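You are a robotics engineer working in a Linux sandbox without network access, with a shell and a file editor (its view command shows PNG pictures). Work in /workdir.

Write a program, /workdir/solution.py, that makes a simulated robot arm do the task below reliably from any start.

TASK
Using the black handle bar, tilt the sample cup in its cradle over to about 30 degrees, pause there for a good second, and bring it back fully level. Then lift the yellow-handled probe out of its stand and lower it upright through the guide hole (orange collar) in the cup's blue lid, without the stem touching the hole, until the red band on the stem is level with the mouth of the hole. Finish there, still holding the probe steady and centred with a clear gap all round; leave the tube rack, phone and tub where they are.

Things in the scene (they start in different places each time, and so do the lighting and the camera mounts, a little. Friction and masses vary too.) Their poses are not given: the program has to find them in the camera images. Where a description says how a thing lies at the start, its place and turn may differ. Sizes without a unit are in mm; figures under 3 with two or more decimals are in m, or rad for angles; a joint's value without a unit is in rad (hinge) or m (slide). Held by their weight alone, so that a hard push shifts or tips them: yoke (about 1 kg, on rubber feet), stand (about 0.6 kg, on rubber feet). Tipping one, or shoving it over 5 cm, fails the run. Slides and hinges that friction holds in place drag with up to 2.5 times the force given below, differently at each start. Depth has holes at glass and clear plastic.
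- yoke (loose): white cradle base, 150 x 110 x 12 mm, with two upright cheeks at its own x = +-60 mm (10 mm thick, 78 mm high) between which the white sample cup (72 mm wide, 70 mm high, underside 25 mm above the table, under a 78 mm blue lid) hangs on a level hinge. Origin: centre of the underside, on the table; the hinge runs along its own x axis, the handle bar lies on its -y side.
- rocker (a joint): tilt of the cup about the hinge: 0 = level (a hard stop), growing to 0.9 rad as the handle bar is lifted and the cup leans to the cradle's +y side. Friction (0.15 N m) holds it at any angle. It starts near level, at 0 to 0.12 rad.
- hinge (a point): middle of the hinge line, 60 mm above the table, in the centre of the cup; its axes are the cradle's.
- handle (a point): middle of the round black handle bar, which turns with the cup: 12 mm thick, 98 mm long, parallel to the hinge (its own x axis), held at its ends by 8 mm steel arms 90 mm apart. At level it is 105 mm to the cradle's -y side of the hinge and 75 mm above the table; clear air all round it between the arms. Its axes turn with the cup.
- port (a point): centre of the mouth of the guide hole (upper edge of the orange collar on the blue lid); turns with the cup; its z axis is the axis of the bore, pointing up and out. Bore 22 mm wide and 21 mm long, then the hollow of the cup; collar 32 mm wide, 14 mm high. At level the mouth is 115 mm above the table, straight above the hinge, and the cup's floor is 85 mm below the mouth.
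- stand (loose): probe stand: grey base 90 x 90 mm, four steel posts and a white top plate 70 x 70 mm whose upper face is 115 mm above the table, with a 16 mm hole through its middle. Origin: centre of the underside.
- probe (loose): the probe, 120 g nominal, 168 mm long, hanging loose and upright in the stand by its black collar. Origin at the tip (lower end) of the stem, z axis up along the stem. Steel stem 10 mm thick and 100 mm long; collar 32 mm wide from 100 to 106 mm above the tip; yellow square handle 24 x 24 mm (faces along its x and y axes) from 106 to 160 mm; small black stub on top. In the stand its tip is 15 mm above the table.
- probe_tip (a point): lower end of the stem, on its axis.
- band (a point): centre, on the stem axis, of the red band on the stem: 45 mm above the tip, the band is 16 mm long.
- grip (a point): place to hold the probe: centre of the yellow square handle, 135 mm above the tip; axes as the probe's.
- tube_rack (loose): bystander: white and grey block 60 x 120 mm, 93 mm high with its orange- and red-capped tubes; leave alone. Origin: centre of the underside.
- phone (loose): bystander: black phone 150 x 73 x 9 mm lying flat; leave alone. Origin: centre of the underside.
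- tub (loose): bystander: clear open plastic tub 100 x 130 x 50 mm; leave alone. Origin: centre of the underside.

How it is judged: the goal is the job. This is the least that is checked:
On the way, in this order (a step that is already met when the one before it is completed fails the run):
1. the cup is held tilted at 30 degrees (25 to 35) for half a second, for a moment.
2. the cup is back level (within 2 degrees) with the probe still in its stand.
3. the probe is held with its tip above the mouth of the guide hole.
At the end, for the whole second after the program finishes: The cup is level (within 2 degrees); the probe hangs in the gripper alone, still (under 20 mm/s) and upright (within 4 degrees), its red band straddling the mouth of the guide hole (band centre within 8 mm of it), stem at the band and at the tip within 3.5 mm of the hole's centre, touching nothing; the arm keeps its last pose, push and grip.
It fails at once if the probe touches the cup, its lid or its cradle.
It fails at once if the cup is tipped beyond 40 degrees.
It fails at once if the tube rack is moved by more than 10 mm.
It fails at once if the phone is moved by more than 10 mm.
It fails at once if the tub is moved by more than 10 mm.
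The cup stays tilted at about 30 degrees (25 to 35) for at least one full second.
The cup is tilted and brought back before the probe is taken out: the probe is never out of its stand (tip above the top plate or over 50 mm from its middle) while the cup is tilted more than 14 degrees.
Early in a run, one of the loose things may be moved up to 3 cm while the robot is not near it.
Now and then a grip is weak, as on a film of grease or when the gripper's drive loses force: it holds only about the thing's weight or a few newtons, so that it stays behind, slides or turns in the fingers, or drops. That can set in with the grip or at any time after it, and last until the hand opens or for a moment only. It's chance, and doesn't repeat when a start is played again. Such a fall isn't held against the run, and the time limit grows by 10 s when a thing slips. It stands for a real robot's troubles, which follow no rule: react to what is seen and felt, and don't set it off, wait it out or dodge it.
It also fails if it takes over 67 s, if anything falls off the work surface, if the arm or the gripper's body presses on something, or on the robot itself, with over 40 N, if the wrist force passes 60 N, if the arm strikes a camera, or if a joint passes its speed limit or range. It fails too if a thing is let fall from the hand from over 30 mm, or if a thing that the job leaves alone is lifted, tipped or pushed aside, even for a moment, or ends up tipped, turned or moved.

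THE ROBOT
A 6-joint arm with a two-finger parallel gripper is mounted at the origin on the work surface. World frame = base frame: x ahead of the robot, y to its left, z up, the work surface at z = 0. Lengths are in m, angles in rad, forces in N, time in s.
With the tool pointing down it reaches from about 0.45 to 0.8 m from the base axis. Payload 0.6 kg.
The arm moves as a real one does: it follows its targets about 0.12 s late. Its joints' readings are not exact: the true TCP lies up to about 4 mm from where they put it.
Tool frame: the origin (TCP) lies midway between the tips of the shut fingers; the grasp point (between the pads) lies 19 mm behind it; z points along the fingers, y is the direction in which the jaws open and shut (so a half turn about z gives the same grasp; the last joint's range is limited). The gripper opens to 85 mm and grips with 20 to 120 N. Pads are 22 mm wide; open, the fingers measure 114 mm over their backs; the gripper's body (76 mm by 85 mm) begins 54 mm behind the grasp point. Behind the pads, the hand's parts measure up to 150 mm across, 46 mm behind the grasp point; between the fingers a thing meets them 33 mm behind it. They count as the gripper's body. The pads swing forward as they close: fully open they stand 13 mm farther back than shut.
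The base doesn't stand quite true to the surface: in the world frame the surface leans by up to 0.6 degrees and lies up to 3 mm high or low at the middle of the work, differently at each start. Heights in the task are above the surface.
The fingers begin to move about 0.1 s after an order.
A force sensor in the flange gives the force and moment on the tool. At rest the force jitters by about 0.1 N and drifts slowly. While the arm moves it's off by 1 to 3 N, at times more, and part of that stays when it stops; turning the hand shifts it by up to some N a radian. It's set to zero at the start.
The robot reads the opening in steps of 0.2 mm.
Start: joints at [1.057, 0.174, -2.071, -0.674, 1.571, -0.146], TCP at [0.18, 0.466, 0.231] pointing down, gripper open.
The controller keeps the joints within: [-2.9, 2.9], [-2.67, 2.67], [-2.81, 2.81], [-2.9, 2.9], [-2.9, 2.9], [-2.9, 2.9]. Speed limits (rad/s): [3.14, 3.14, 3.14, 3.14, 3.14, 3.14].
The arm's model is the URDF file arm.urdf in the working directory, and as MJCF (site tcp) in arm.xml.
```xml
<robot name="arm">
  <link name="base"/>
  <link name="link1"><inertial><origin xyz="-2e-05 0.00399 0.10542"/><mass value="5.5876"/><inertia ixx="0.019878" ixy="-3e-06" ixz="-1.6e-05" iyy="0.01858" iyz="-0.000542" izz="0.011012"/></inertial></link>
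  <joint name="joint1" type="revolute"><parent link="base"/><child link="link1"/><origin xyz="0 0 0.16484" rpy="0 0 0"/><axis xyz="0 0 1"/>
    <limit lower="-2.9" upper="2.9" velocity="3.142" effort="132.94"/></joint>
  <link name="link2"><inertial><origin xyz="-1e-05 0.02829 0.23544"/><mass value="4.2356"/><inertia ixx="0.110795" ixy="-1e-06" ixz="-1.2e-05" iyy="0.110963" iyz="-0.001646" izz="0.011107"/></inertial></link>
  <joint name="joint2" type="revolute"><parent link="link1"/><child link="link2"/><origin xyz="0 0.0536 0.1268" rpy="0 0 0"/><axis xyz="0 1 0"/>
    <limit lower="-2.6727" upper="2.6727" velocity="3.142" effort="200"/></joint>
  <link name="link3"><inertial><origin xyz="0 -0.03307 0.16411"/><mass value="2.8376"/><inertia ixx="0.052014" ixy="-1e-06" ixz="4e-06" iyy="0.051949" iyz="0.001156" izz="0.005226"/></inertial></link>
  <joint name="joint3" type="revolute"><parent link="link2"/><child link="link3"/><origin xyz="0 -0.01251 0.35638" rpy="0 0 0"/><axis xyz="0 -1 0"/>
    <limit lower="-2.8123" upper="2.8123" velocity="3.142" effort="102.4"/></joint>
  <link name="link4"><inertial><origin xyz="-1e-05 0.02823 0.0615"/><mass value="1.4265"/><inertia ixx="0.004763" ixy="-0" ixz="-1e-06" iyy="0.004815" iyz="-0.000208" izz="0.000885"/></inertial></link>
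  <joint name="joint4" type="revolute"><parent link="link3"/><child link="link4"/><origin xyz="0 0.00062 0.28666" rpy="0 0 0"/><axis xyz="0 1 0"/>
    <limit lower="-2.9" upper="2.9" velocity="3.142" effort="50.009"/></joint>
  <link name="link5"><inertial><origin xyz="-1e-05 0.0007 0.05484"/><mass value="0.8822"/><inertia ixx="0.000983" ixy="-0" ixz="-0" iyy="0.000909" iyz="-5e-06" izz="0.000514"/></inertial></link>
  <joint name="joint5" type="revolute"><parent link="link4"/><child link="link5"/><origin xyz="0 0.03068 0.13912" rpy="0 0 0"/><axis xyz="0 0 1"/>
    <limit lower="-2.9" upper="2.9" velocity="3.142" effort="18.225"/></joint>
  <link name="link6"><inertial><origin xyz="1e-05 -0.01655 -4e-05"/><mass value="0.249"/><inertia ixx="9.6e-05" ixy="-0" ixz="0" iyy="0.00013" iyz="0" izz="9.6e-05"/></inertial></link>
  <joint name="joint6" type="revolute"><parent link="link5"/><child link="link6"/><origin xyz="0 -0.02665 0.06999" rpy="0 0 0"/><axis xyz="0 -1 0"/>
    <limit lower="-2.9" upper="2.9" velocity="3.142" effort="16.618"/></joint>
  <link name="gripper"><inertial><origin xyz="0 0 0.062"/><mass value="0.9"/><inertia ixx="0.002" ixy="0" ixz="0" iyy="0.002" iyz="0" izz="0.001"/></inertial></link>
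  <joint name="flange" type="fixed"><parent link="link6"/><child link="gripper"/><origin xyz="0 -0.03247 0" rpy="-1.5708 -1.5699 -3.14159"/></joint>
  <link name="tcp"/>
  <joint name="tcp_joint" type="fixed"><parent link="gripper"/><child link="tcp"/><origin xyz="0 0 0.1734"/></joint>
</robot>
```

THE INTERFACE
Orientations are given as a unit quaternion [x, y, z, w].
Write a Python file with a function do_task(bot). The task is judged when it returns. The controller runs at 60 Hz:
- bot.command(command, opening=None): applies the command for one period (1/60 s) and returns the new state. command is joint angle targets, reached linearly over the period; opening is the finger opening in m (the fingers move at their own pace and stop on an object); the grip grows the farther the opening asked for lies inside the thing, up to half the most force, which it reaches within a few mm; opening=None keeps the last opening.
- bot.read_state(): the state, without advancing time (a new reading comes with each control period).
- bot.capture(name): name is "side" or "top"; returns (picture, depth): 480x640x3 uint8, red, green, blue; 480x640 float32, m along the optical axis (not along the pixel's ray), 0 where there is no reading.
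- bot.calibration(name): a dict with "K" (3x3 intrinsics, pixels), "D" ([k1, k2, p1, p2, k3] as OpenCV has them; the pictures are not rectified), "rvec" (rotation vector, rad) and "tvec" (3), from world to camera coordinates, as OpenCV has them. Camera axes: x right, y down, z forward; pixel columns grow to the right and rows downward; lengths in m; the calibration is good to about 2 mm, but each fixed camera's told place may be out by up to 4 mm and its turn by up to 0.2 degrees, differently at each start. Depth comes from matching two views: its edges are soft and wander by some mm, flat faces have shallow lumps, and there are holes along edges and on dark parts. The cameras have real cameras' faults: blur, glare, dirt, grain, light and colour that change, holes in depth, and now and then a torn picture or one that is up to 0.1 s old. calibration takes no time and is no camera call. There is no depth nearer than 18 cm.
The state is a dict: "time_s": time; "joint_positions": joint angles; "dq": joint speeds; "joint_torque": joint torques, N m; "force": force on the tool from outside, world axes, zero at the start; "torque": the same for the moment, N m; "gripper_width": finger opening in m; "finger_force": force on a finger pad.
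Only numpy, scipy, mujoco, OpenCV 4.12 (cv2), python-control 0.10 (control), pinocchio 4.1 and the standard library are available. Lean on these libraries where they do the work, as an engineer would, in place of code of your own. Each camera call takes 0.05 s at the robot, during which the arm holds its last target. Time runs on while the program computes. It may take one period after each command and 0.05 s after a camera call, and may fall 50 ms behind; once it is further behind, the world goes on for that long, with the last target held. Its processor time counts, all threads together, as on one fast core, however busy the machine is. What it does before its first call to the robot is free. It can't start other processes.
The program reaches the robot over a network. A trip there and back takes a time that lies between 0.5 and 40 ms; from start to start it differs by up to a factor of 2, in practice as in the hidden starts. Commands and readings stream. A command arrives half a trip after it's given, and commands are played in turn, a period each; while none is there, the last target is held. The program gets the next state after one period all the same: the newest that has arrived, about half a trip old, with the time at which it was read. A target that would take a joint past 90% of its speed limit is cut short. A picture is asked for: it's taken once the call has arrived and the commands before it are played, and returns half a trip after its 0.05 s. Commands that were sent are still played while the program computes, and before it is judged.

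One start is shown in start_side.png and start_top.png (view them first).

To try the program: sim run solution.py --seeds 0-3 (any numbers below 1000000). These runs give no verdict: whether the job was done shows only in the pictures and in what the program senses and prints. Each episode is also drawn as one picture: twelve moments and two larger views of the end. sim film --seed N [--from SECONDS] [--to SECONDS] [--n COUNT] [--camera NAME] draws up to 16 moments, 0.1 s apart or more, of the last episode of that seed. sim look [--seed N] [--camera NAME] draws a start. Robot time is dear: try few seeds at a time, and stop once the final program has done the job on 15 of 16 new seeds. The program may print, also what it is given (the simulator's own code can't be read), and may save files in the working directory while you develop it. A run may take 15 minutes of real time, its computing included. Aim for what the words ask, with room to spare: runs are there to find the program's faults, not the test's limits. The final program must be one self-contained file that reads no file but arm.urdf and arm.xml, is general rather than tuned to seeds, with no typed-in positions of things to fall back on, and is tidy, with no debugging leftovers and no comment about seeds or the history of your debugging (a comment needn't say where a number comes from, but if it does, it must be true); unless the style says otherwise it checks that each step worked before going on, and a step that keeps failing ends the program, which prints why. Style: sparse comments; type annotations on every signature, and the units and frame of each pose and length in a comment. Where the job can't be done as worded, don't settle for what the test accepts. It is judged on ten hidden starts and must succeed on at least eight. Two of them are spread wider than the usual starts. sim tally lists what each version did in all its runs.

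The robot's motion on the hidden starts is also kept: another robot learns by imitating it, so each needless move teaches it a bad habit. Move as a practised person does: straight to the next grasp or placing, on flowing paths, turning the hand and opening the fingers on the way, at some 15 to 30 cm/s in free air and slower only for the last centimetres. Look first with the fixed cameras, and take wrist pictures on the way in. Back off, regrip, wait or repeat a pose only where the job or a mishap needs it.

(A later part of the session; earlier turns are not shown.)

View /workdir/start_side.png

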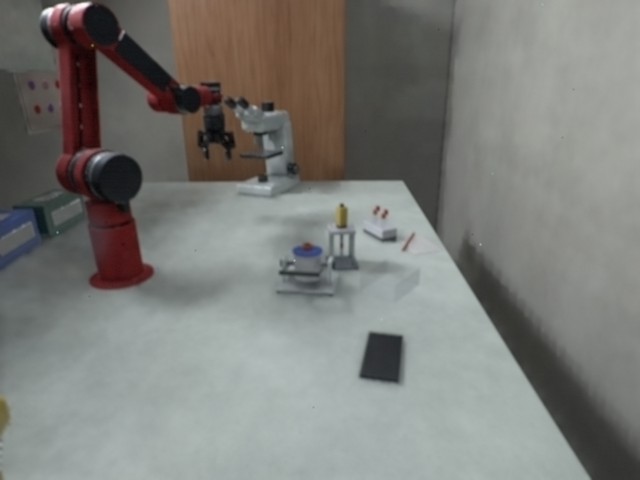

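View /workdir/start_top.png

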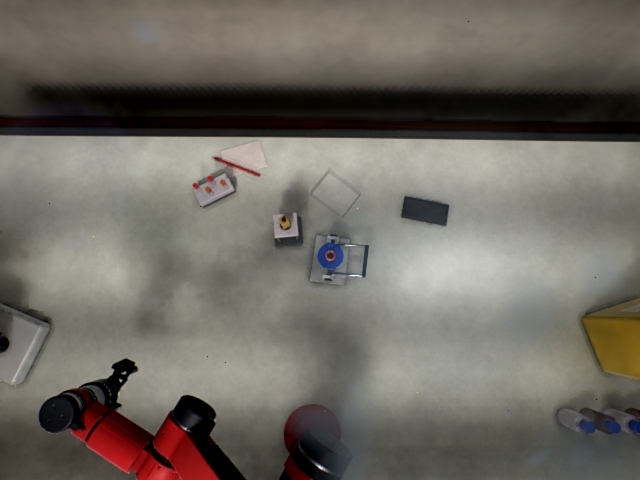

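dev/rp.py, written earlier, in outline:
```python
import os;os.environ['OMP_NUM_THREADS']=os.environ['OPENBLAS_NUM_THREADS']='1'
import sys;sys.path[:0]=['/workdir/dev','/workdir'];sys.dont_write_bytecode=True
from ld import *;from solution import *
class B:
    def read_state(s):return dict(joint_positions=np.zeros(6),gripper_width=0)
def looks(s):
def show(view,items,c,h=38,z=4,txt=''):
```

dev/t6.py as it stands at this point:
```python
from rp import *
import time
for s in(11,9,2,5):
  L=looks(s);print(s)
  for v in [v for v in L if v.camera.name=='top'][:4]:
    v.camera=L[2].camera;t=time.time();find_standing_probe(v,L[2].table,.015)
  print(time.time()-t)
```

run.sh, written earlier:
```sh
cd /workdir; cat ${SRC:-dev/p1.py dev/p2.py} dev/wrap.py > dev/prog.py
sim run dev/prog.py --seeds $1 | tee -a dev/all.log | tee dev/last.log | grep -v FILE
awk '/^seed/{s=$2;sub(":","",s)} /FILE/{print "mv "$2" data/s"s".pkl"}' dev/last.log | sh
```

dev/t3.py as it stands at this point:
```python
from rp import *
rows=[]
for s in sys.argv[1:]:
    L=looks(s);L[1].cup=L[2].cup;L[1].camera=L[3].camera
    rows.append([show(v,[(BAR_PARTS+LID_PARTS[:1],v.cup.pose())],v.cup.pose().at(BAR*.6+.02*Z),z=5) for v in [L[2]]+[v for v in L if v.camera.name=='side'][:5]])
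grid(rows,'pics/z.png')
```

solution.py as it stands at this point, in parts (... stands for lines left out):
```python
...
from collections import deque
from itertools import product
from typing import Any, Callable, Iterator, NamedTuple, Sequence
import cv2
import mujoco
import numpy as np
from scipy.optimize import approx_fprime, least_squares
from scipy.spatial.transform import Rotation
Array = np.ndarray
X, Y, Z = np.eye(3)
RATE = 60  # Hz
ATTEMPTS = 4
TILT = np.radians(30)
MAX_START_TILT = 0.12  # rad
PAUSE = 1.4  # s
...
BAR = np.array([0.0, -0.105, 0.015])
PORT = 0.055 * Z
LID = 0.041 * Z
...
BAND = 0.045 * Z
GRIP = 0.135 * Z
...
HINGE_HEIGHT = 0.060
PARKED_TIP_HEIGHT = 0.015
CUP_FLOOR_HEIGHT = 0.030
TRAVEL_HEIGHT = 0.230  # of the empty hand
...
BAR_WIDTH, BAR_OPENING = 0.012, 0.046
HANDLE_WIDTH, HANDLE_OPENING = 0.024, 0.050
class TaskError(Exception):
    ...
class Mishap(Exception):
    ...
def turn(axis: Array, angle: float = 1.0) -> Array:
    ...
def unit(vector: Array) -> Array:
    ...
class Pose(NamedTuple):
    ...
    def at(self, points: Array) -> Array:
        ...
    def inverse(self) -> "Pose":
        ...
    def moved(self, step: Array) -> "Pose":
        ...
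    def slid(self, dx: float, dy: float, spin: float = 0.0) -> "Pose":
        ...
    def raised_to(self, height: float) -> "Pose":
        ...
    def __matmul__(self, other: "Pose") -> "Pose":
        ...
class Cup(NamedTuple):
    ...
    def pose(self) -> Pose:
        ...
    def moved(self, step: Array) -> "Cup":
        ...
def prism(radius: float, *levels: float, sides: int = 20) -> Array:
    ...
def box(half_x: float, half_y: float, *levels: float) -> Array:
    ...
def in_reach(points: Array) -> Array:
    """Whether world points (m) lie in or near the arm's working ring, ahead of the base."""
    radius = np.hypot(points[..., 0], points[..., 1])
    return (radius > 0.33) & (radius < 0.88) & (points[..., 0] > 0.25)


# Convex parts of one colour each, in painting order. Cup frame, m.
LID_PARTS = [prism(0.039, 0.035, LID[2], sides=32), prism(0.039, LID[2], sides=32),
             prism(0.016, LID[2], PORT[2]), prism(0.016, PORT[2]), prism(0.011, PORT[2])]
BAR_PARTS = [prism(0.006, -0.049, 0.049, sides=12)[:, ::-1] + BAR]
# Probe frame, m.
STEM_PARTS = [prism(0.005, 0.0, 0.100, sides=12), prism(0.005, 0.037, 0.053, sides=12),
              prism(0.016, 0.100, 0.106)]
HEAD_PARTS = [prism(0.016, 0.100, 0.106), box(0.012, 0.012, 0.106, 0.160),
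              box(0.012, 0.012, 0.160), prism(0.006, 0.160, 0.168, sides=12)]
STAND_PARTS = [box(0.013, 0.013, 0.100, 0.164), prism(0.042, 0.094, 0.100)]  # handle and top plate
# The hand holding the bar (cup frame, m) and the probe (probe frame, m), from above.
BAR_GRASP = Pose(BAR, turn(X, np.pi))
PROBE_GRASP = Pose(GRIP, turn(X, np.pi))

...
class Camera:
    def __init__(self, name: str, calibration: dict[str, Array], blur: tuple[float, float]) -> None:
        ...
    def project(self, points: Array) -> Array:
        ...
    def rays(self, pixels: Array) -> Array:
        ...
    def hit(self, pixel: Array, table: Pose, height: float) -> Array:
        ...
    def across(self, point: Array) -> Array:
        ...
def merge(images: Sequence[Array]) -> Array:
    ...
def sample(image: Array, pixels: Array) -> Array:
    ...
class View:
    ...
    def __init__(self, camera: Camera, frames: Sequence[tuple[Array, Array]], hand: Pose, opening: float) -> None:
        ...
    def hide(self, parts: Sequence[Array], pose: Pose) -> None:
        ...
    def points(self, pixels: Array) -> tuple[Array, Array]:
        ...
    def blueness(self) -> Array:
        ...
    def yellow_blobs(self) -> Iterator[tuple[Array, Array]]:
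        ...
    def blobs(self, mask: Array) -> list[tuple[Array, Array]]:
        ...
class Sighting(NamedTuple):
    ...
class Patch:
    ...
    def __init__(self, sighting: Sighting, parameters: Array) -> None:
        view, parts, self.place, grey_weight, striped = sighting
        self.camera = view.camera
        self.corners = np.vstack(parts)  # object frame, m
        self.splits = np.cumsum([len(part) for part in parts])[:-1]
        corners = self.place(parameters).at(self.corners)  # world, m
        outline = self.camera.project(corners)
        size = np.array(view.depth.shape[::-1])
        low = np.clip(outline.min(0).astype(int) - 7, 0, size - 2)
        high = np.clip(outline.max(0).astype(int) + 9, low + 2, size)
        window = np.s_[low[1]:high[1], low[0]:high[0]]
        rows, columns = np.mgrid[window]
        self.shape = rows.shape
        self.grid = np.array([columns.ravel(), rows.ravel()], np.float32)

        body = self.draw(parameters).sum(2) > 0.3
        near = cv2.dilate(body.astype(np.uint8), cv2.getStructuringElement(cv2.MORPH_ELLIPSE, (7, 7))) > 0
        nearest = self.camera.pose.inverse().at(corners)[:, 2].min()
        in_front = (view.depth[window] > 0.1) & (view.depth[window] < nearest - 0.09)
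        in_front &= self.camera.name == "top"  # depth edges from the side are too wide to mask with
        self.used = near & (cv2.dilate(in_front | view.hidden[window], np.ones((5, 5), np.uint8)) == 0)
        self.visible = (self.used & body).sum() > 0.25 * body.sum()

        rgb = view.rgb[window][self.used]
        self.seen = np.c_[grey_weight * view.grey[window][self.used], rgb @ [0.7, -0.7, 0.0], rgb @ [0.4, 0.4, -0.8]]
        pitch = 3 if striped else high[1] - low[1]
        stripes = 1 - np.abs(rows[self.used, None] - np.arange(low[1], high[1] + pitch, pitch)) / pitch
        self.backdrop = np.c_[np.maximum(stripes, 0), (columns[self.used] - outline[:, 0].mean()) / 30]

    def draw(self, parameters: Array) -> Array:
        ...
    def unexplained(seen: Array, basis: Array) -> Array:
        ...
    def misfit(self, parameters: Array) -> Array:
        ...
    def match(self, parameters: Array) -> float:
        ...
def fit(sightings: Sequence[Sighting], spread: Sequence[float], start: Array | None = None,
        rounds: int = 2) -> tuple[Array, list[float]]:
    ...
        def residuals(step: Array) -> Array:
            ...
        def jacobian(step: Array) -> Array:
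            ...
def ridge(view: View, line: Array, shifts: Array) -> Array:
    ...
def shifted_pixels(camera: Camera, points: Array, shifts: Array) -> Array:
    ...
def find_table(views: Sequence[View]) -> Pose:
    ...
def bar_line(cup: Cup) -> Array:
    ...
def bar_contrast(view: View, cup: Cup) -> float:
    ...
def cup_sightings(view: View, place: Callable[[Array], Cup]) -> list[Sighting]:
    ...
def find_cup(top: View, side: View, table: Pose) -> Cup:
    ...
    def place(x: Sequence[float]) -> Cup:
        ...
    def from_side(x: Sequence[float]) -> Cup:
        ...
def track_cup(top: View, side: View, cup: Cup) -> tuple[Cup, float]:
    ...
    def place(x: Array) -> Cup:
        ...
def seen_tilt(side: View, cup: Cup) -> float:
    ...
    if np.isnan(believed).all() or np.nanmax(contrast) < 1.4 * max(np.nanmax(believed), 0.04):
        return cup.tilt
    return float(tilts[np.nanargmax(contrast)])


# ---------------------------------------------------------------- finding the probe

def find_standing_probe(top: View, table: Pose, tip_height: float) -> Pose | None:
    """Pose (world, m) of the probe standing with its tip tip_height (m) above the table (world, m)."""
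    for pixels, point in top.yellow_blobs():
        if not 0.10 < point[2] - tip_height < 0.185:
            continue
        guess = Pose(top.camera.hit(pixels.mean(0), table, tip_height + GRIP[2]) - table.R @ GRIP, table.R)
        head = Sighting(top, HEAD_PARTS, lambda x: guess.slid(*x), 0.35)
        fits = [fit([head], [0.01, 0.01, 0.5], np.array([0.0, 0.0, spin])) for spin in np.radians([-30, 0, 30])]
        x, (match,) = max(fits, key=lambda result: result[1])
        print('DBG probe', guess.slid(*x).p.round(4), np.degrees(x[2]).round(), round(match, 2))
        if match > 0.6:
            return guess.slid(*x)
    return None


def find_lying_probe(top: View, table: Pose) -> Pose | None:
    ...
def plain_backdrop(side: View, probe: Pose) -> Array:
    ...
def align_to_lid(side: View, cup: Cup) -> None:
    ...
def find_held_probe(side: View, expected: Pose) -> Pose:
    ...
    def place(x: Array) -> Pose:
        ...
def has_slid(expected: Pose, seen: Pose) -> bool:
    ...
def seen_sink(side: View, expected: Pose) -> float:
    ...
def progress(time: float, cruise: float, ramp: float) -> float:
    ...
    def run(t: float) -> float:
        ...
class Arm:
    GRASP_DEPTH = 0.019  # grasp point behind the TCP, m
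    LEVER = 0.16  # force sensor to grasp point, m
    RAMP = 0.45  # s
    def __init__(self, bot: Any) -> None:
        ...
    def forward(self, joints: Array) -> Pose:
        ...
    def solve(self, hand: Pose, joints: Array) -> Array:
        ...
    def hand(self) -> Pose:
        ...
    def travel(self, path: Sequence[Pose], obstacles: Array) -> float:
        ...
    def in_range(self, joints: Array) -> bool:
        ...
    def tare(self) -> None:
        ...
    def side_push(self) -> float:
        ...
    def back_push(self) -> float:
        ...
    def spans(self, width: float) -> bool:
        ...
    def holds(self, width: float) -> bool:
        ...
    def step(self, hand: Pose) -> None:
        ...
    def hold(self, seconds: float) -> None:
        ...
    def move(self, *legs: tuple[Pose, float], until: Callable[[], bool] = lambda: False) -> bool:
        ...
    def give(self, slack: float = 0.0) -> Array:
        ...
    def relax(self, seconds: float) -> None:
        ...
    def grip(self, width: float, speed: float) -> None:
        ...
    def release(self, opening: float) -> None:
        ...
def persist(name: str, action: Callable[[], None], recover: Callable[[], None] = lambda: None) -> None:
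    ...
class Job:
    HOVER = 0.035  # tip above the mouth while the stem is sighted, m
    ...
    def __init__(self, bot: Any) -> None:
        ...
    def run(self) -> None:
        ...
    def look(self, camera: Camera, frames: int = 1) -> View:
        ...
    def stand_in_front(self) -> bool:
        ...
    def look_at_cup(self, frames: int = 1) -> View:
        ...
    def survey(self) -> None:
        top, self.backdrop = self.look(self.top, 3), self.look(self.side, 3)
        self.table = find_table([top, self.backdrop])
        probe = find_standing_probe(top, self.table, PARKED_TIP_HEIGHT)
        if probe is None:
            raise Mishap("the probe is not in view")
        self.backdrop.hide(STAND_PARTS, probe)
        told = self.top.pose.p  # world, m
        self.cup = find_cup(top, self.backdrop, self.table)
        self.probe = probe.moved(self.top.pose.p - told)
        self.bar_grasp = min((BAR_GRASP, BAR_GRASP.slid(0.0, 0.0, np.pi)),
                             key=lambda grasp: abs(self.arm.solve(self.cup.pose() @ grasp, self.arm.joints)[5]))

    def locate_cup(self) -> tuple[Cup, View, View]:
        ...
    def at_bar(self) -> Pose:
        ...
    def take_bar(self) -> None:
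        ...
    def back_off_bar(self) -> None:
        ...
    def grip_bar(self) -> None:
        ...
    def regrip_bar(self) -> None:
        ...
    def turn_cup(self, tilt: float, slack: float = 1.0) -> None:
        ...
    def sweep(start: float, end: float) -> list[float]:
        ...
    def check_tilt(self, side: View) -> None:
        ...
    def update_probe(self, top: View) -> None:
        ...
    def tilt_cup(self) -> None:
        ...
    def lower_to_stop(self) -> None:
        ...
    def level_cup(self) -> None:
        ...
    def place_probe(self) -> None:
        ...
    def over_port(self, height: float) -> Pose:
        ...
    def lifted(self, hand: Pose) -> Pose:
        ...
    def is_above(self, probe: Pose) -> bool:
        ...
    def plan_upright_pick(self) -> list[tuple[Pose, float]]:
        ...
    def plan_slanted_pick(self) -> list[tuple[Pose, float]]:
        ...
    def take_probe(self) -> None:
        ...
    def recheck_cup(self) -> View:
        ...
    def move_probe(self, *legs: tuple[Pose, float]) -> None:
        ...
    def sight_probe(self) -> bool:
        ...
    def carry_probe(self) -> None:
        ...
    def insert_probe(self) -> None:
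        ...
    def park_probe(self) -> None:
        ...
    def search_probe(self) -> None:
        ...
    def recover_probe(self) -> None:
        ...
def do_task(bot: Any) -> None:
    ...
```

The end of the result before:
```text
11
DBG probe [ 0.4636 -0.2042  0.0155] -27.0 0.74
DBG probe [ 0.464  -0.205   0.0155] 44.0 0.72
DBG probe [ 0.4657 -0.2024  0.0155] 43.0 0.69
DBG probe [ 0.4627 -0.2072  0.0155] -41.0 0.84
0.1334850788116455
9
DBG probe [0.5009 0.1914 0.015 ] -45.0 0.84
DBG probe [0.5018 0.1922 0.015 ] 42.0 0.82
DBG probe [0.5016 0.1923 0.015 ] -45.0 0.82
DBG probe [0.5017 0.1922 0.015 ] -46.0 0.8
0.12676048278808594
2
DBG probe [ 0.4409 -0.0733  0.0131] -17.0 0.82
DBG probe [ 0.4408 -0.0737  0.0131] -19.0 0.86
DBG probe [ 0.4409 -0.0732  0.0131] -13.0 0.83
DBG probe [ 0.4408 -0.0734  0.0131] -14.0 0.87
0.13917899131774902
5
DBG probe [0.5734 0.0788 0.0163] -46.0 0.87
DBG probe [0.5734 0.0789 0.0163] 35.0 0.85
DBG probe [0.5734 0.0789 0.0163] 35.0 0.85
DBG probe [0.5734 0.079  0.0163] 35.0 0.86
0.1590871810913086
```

```bash
cd /workdir; cat > dev/t6.py <<'E'
from rp import *
import solution,io,contextlib
src=open('solution.py').read();rows=[]
for name,a,b in(('base','',''),('grey.8','guess.slid(*x), 0.35','guess.slid(*x), 0.8'),('oneyellow','box(0.012, 0.012, 0.160), ','')):
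  G={};exec(src.replace(a,b) if a else src,G);print(name);r=[]
  for s in(11,9,2,5,0,8):
    L=looks(s);o=[]
    for v in [v for v in L if v.camera.name=='top'][:4]:
      v.camera=L[2].camera
      with contextlib.redirect_stdout(io.StringIO()):p=G['find_standing_probe'](v,L[2].table,.015)
      o.append(p and ((p.p[:2]*1e3).round(1).tolist(),round(np.degrees(np.arctan2(p.R[1,0],p.R[0,0]))%90)))
      if p and(s==11 or len(o)==1 and s in(9,5)):r.append(show(v,[(HEAD_PARTS,p)],L[2].probe.at(GRIP),h=15,z=12))
    print(s,o)
  rows.append(r)
grid(rows,'pics/z.png')
E
python dev/t6.py
```

View /workdir/pics/z.png

```text
base
11 [([463.6, -204.2], 63), ([464.0, -205.0], 44), ([465.7, -202.4], 43), ([462.7, -207.2], 49)]
9 [([500.9, 191.4], 45), ([501.8, 192.2], 42), ([501.6, 192.3], 45), ([501.7, 192.2], 44)]
2 [([440.9, -73.3], 73), ([440.8, -73.7], 71), ([440.9, -73.2], 77), ([440.8, -73.4], 76)]
5 [([573.4, 78.8], 44), ([573.4, 78.9], 35), ([573.4, 78.9], 35), ([573.4, 79.0], 35)]
0 [([500.8, -242.3], 34), ([500.8, -242.2], 35), ([500.7, -242.2], 34), ([500.8, -242.4], 34)]
8 [([441.6, -228.0], 35), ([441.4, -228.1], 41), ([441.4, -228.2], 41), ([441.4, -228.1], 40)]
grey.8
11 [([463.2, -207.4], 48), ([463.5, -207.4], 43), None, ([462.7, -207.7], 50)]
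9 [([501.6, 192.5], 44), ([501.7, 192.5], 44), ([501.7, 192.5], 44), ([501.8, 192.5], 43)]
2 [([441.0, -73.6], 69), ([440.9, -73.9], 72), ([440.8, -73.4], 78), ([440.8, -73.4], 74)]
5 [([573.8, 78.8], 32), ([573.9, 78.7], 33), ([573.9, 78.7], 32), ([573.9, 78.7], 33)]
0 [([500.7, -242.4], 34), ([500.7, -242.3], 34), ([500.6, -242.3], 33), ([500.7, -242.4], 34)]
8 [([441.8, -228.0], 38), ([441.7, -228.0], 38), ([441.8, -228.0], 38), ([441.7, -228.0], 38)]
oneyellow
11 [([463.6, -205.5], 51), ([464.4, -205.9], 46), ([465.4, -204.1], 52), ([463.1, -207.3], 46)]
9 [([501.7, 192.6], 43), ([501.8, 192.5], 43), ([501.7, 192.5], 44), ([501.9, 192.4], 44)]
2 [([441.2, -73.7], 72), ([440.9, -73.7], 73), ([441.1, -73.6], 73), ([441.1, -73.7], 73)]
5 [([574.4, 79.6], 45), ([574.4, 79.4], 43), ([574.4, 79.5], 44), ([574.4, 79.5], 44)]
0 [([500.7, -242.2], 34), ([500.7, -242.1], 37), ([500.7, -242.2], 34), ([500.8, -242.2], 35)]
8 [([441.5, -229.2], 39), ([441.5, -229.3], 39), ([441.5, -229.3], 37), ([441.5, -229.3], 39)]
```

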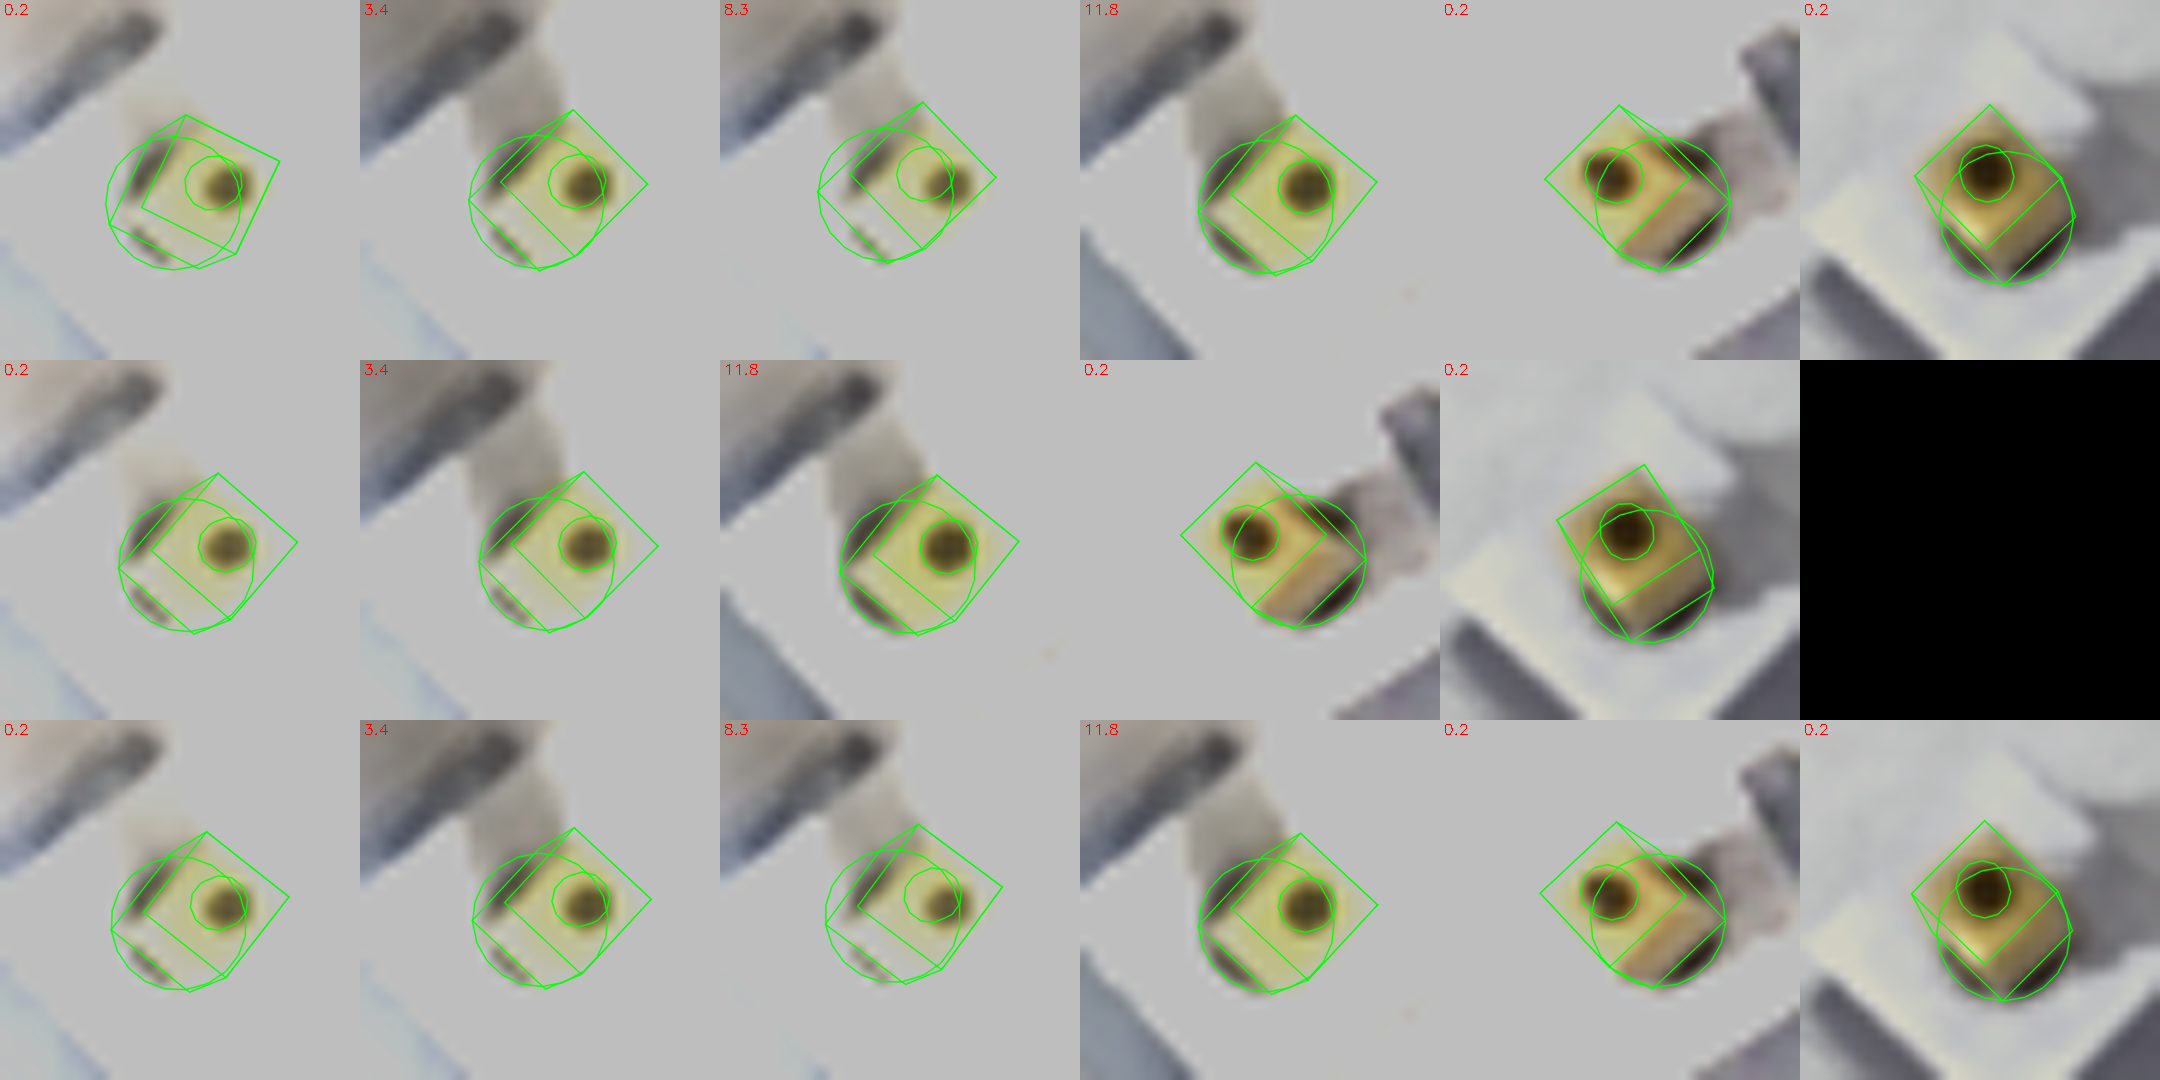

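```bash
cd /workdir; cat > dev/e3.py <<'E'
exec(open('dev/ed.py').read())
rep("guess.slid(*x), 0.35","guess.slid(*x), 0.7")
rep("box(0.012, 0.012, 0.106, 0.160),\n              box(0.012, 0.012, 0.160), ","box(0.012, 0.012, 0.106, 0.160), ")
rep("        if match > 0.6:\n            return guess","        if match > 0.4 and Patch(head, x).share_seen > 0.8:\n            return guess")
rep("        self.visible = (self.used & body).sum() > 0.25 * body.sum()","        self.share_seen = (self.used & body).sum() / max(body.sum(), 1)\n        self.visible = self.share_seen > 0.25")
open('solution.py','w').write(s)
E
python dev/e3.py; sed -i "s/for name,a,b in(.*/for name,a,b in(('base','',''),):/" dev/t6.py; python dev/t6.py
cat > dev/fault.py <<'E'


# development only: injected faults
_cmd = _Bot.command; _rs = _Bot.read_state
_S = dict(bar=None, pr=None, fake={}, weak=False)
def _fake(r):
    r = dict(r); r.update(_S['fake'])
    if _S['weak']: r['finger_force'] = min(r['finger_force'], 9.)
    return r
def _c(s, q, opening=None):
    n = len(s.log); J = globals().get('_J'); _S['fake'] = {}
    if J and hasattr(J, 'cup'):
        if _S['bar'] is None and opening < .005 and (BARF in 'AB' and J.cup.tilt > .25 or BARF == 'G' and _S.get('top') and J.cup.tilt < .4): _S['bar'] = n; print('INJECT', BARF, s.log[-1][2]['time_s'])
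        if J.cup.tilt > .5: _S['top'] = 1
        if _S['bar'] and n - _S['bar'] < 36:
            if BARF in 'BG': _S['fake'] = dict(finger_force=58., gripper_width=.01)
            if n - _S['bar'] < 16: opening = max(opening, .015)
        if _S['pr'] is None and abs(opening - .014) < 1e-6 and hasattr(J, 'seat'):
            p = J.arm.goal.p; a = np.hypot(*(p - J.seat.p)[:2]); b = np.hypot(*(p - J.cup.hinge.p)[:2])
            if PRF in 'CDE' and a > .1 or PRF == 'F' and b < .01 and p[2] < .225 or PRF == 'H' and a < .01 and p[2] > .17: _S['pr'] = n; _S['weak'] = PRF == 'D'; print('INJECT', PRF, s.log[-1][2]['time_s'])
        if _S['pr']:
            k = n - _S['pr']
            if opening > .03: _S['weak'] = False
            if PRF in 'CFH' and k < 22: opening = max(opening, .027)
            if PRF == 'E':
                if k < 4: opening = .0255
                if k < 25: _S['fake'] = dict(finger_force=58., gripper_width=.0234)
    return _fake(_cmd(s, q, opening))
_Bot.command = _c; _Bot.read_state = lambda s: _fake(_rs(s))
E
cat > dev/f.sh <<'E'
cd /workdir; (cat dev/fault.py; echo "BARF,PRF='$2','$3'"; cat dev/touch.py) > dev/ft.py; sh dev/run.sh $1 dev/ft.py | grep -v -e '^    touch' -e 'DBG scan' -e '^1 run'
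E
sh dev/f.sh 3 A C; sh dev/f.sh 9 B D; sh dev/f.sh 0 G E
```

```text
base
11 [([463.2, -207.2], 47), ([463.5, -207.4], 44), ([464.0, -207.0], 40), ([462.8, -207.7], 50)]
9 [([501.8, 192.7], 42), ([501.9, 192.7], 43), ([501.8, 192.7], 43), ([501.9, 192.7], 42)]
2 [([441.2, -73.7], 72), ([440.9, -73.8], 72), ([441.1, -73.7], 73), ([441.1, -73.7], 73)]
5 [([574.4, 79.4], 46), ([574.4, 79.3], 46), ([574.5, 79.3], 46), ([574.4, 79.3], 46)]
0 [([500.7, -242.1], 34), ([500.7, -242.1], 36), ([500.6, -242.2], 34), ([500.7, -242.2], 35)]
8 [([441.8, -228.6], 39), ([441.7, -228.9], 40), ([441.7, -228.8], 40), ([441.7, -228.8], 39)]
seed 3: ran (45.46 s, 1.07 s of it while the program computed)
  peaks (forces smoothed over 0.04 s; joint_speed as a share of its limit): {'wrist_N': 8.32, 'joint_speed': 0.28}
  printed:
    DBG probe [0.4373 0.0633 0.0123] -26.0 0.87
    DBG cup [ 0.571 -0.257  0.059] yaw 4.0 tilt 0.081 [ 0.0005 -0.0053] [0.94 0.92 0.94 0.6 ]
    DBG track [20.8 -8.5  0.2] [-0.0008 -0.0008] [0.93 0.   0.   0.54]
    DBG grip 8.0 -0.004960000000000001 [ 0.  -5.2  0. ] -1.0 0.009760000000000001 58
    INJECT A 8.5417
    tilting the cup: the grip on the bar gave way
    DBG seen tilt 0.31 0.23 [ 0.1   0.02 -0.09 -0.19 -0.29 -0.33 -0.36] 0.375
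    DBG grip 11.1 None [ 0.  -0.3  0. ] -1.5 0.00992 58
    DBG seen tilt 0.524 0.51 [0.25 0.34 0.39 0.37 0.31 0.2  0.1 ] 0.394
    DBG probe [0.4375 0.0632 0.0123] -27.0 0.86
    DBG stop -0.006 4.3 1.5
    DBG track [ 0.3 -4.   0. ] [-0.003 -0.001] [0.93 0.   0.   0.61]
    DBG seen tilt 0.0 0.0 [0.34 0.3  0.23 0.13] 0.339
    DBG probe [0.4376 0.0633 0.0123] -26.0 0.86
    DBG shift [-0.3  4.3 -0.1] 1.1 3.2
    DBG grip 20.9 None [0.  0.1 0. ] 0.6 0.023520000000000003 59
    DBG track [ 0.2 -0.6  0. ] [ 0.0002 -0.0006] [0.95 0.88 0.95 0.58]
    DBG clutter 0.0 0.0
    INJECT C 22.675
    placing the probe: the grip on the probe gave way
    placing the probe: the probe fell
    DBG track [ 0.  -0.6  0. ] [-0.     -0.0006] [0.95 0.88 0.96 0.58]
    DBG lying [0.711 0.324 0.016] [0.    0.    0.946] 0.33
    DBG lying [ 0.573 -0.163  0.015] [ 2.000e-03 -1.000e-03  5.264e+00] 0.89
    DBG plans [inf, inf, inf, inf, inf, inf, inf, inf, inf, inf, inf, inf]
    stopped: the probe fell where the hand cannot safely take it
    CENTRE ERR hand y -0.02 x 0.00  half gaps 10.53 10.52 [0.87 0.49 0.01]
    BAND ABOVE MOUTH 9.3
    WEAK [23.2917 23.475 ] 0.0
seed 3 drawn, picture: /workdir/pics/film_26_3.png
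seed 9: ran (50.36 s, 0.82 s of it while the program computed)
  peaks (forces smoothed over 0.04 s; joint_speed as a share of its limit): {'wrist_N': 6.48, 'joint_speed': 0.28}
  printed:
    DBG probe [0.5056 0.1928 0.015 ] 42.0 0.77
    DBG cup [ 0.593 -0.226  0.06 ] yaw 13.0 tilt 0.101 [-0.0075 -0.0017] [0.97 0.62 0.93 0.63]
    DBG track [18.1  7.7 -0.1] [-0.0016  0.0004] [0.95 0.   0.   0.68]
    DBG grip 7.8 -0.0010400000000000001 [ 0.  -1.3 -0. ] -0.7 0.00992 58
    INJECT B 8.35
    DBG seen tilt 0.524 0.37 [-0.4  -0.37 -0.31 -0.25 -0.19 -0.14 -0.1 ] 0.368
    tilting the cup: the bar slid in the fingers
    DBG seen tilt 0.524 0.37 [-0.41 -0.37 -0.31 -0.25 -0.2  -0.15 -0.11] 0.365
    DBG grip 12.1 None [ 0.  -0.1  0. ] -0.8 0.00992 58
    DBG seen tilt 0.524 0.52 [0.13 0.21 0.28 0.31 0.31 0.25 0.18] 0.313
    DBG probe [0.5019 0.1928 0.015 ] 42.0 0.76
    DBG stop -0.032 4.2 1.5
    DBG track [ 1.3 -3.9 -0. ] [0.0004 0.0019] [0.96 0.   0.   0.66]
    DBG seen tilt 0.0 0.0 [0.22 0.16 0.08 0.01] 0.224
    DBG probe [0.5018 0.1927 0.015 ] 42.0 0.77
    DBG shift [-0.6  2.5  0. ] -0.9 4.1
    DBG grip 22.4 None [-0.  -0.1  0. ] -0.3 0.023360000000000002 59
    DBG track [-0.6  2.6 -0. ] [-0.     -0.0003] [0.97 0.56 0.96 0.67]
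    DBG clutter 0.0 0.0
    INJECT D 24.1167
    placing the probe: the grip on the probe gave way
    DBG grip 29.9 None [-0.  0. -0.] 0.0 0.023360000000000002 59
    DBG track [-0.2  1.   0. ] [-0.     0.001] [0.97 0.56 0.96 0.67]
    DBG clutter 0.0 0.0
    DBG lid [-0.  -0.8] 0.94
    DBG held [-3.8 -1.7  7.5] 0.98
    DBG sink [0.95 0.86 0.66 0.46 0.41 0.47 0.46 0.45 0.45 0.43]
    DBG final 36.1
    CENTRE ERR hand y -0.35 x 0.50  half gaps 6.45 6.53 [ 0.97  0.23 -0.01]
    BAND ABOVE MOUTH -2.4
seed 9 drawn, picture: /workdir/pics/film_27_9.png
seed 0: ran (58.83 s, 0.96 s of it while the program computed)
  peaks (forces smoothed over 0.04 s; joint_speed as a share of its limit): {'wrist_N': 9.37, 'joint_speed': 0.34}
  printed:
    DBG probe [ 0.5021 -0.2421  0.0141] 34.0 0.88
    DBG cup [0.521 0.122 0.062] yaw 337.0 tilt 0.007 [-0.0029  0.0007] [0.95 0.77 0.92 0.63]
    DBG track [  2.5 -17.1  -0.1] [-0.0001 -0.0028] [0.94 0.   0.93 0.88]
    DBG grip 7.7 None [ 0. -0.  0.] 0.2 0.01008 58
    DBG seen tilt 0.524 0.5 [ 0.22  0.22  0.19  0.15  0.11  0.05 -0.01] 0.219
    DBG probe [ 0.5006 -0.2422  0.0141] -56.0 0.89
    INJECT G 11.0083
    DBG stop -0.019 4.4 1.9
    DBG track [0.1 1.  0. ] [-0.0003 -0.002 ] [ 0.93  0.    0.84 -0.55]
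    DBG seen tilt 0.0 0.08 [-0.09 -0.04  0.01  0.06] 0.219
    levelling the cup: the bar slid in the fingers
    DBG seen tilt 0.0 0.08 [-0.08 -0.04 -0.    0.04] 0.165
    DBG grip 15.9 0.0020800000000000003 [ 0.   2.8 -0. ] 2.8 0.01008 58
    DBG stop -0.022 4.4 1.5
    DBG track [-0.5 -0.9 -0. ] [-0.0001  0.002 ] [0.93 0.   0.91 0.86]
    DBG seen tilt 0.0 0.0 [0.22 0.18 0.14 0.09] 0.223
    DBG probe [ 0.5007 -0.2422  0.0141] 35.0 0.85
    DBG shift [0.1 0.1 0. ] -2.2 0.7
    DBG grip 21.9 None [-0.   0.1 -0. ] 0.5 0.023360000000000002 59
    DBG track [-0.   0.3  0. ] [-0.0002  0.0003] [0.94 0.77 0.   0.  ]
    DBG clutter 0.0075 0.01
    INJECT E 23.6417
    DBG lid [-0.1 -1.8] 0.92
    DBG held [ -2.6   5.4 -27.7] 0.87
    DBG sink [0.85 0.81 0.8  0.87 0.88 0.71 0.53 0.49 0.51 0.53]
    DBG final 27.7
    placing the probe: the probe sank in the fingers
    DBG grip 36.3 None [0. 0. 0.] 0.1 0.023360000000000002 59
    DBG track [0.1 0.3 0. ] [-0.      0.0003] [0.94 0.77 0.   0.  ]
    placing the probe: no firm grip on the probe
    DBG grip 39.1 None [-0. -0. -0.] -0.2 0.023360000000000002 59
    DBG track [0.1 0.3 0. ] [-0.      0.0003] [0.94 0.77 0.   0.  ]
    DBG clutter 0.0066 0.01
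    DBG lid [ 0.  -0.1] 0.93
    DBG held [ -2.5  -5.4 -20.3] 0.93
    DBG sink [0.97 0.94 0.87 0.75 0.65 0.61 0.58 0.55 0.53 0.51]
    DBG final 45.0
    CENTRE ERR hand y -0.11 x 0.71  half gaps 6.47 6.49 [ 0.92 -0.38 -0.01]
    BAND ABOVE MOUTH -4.3
    WEAK [23.7583 37.1083] 24.397397702369645
seed 0 drawn, picture: /workdir/pics/film_28_0.png
```

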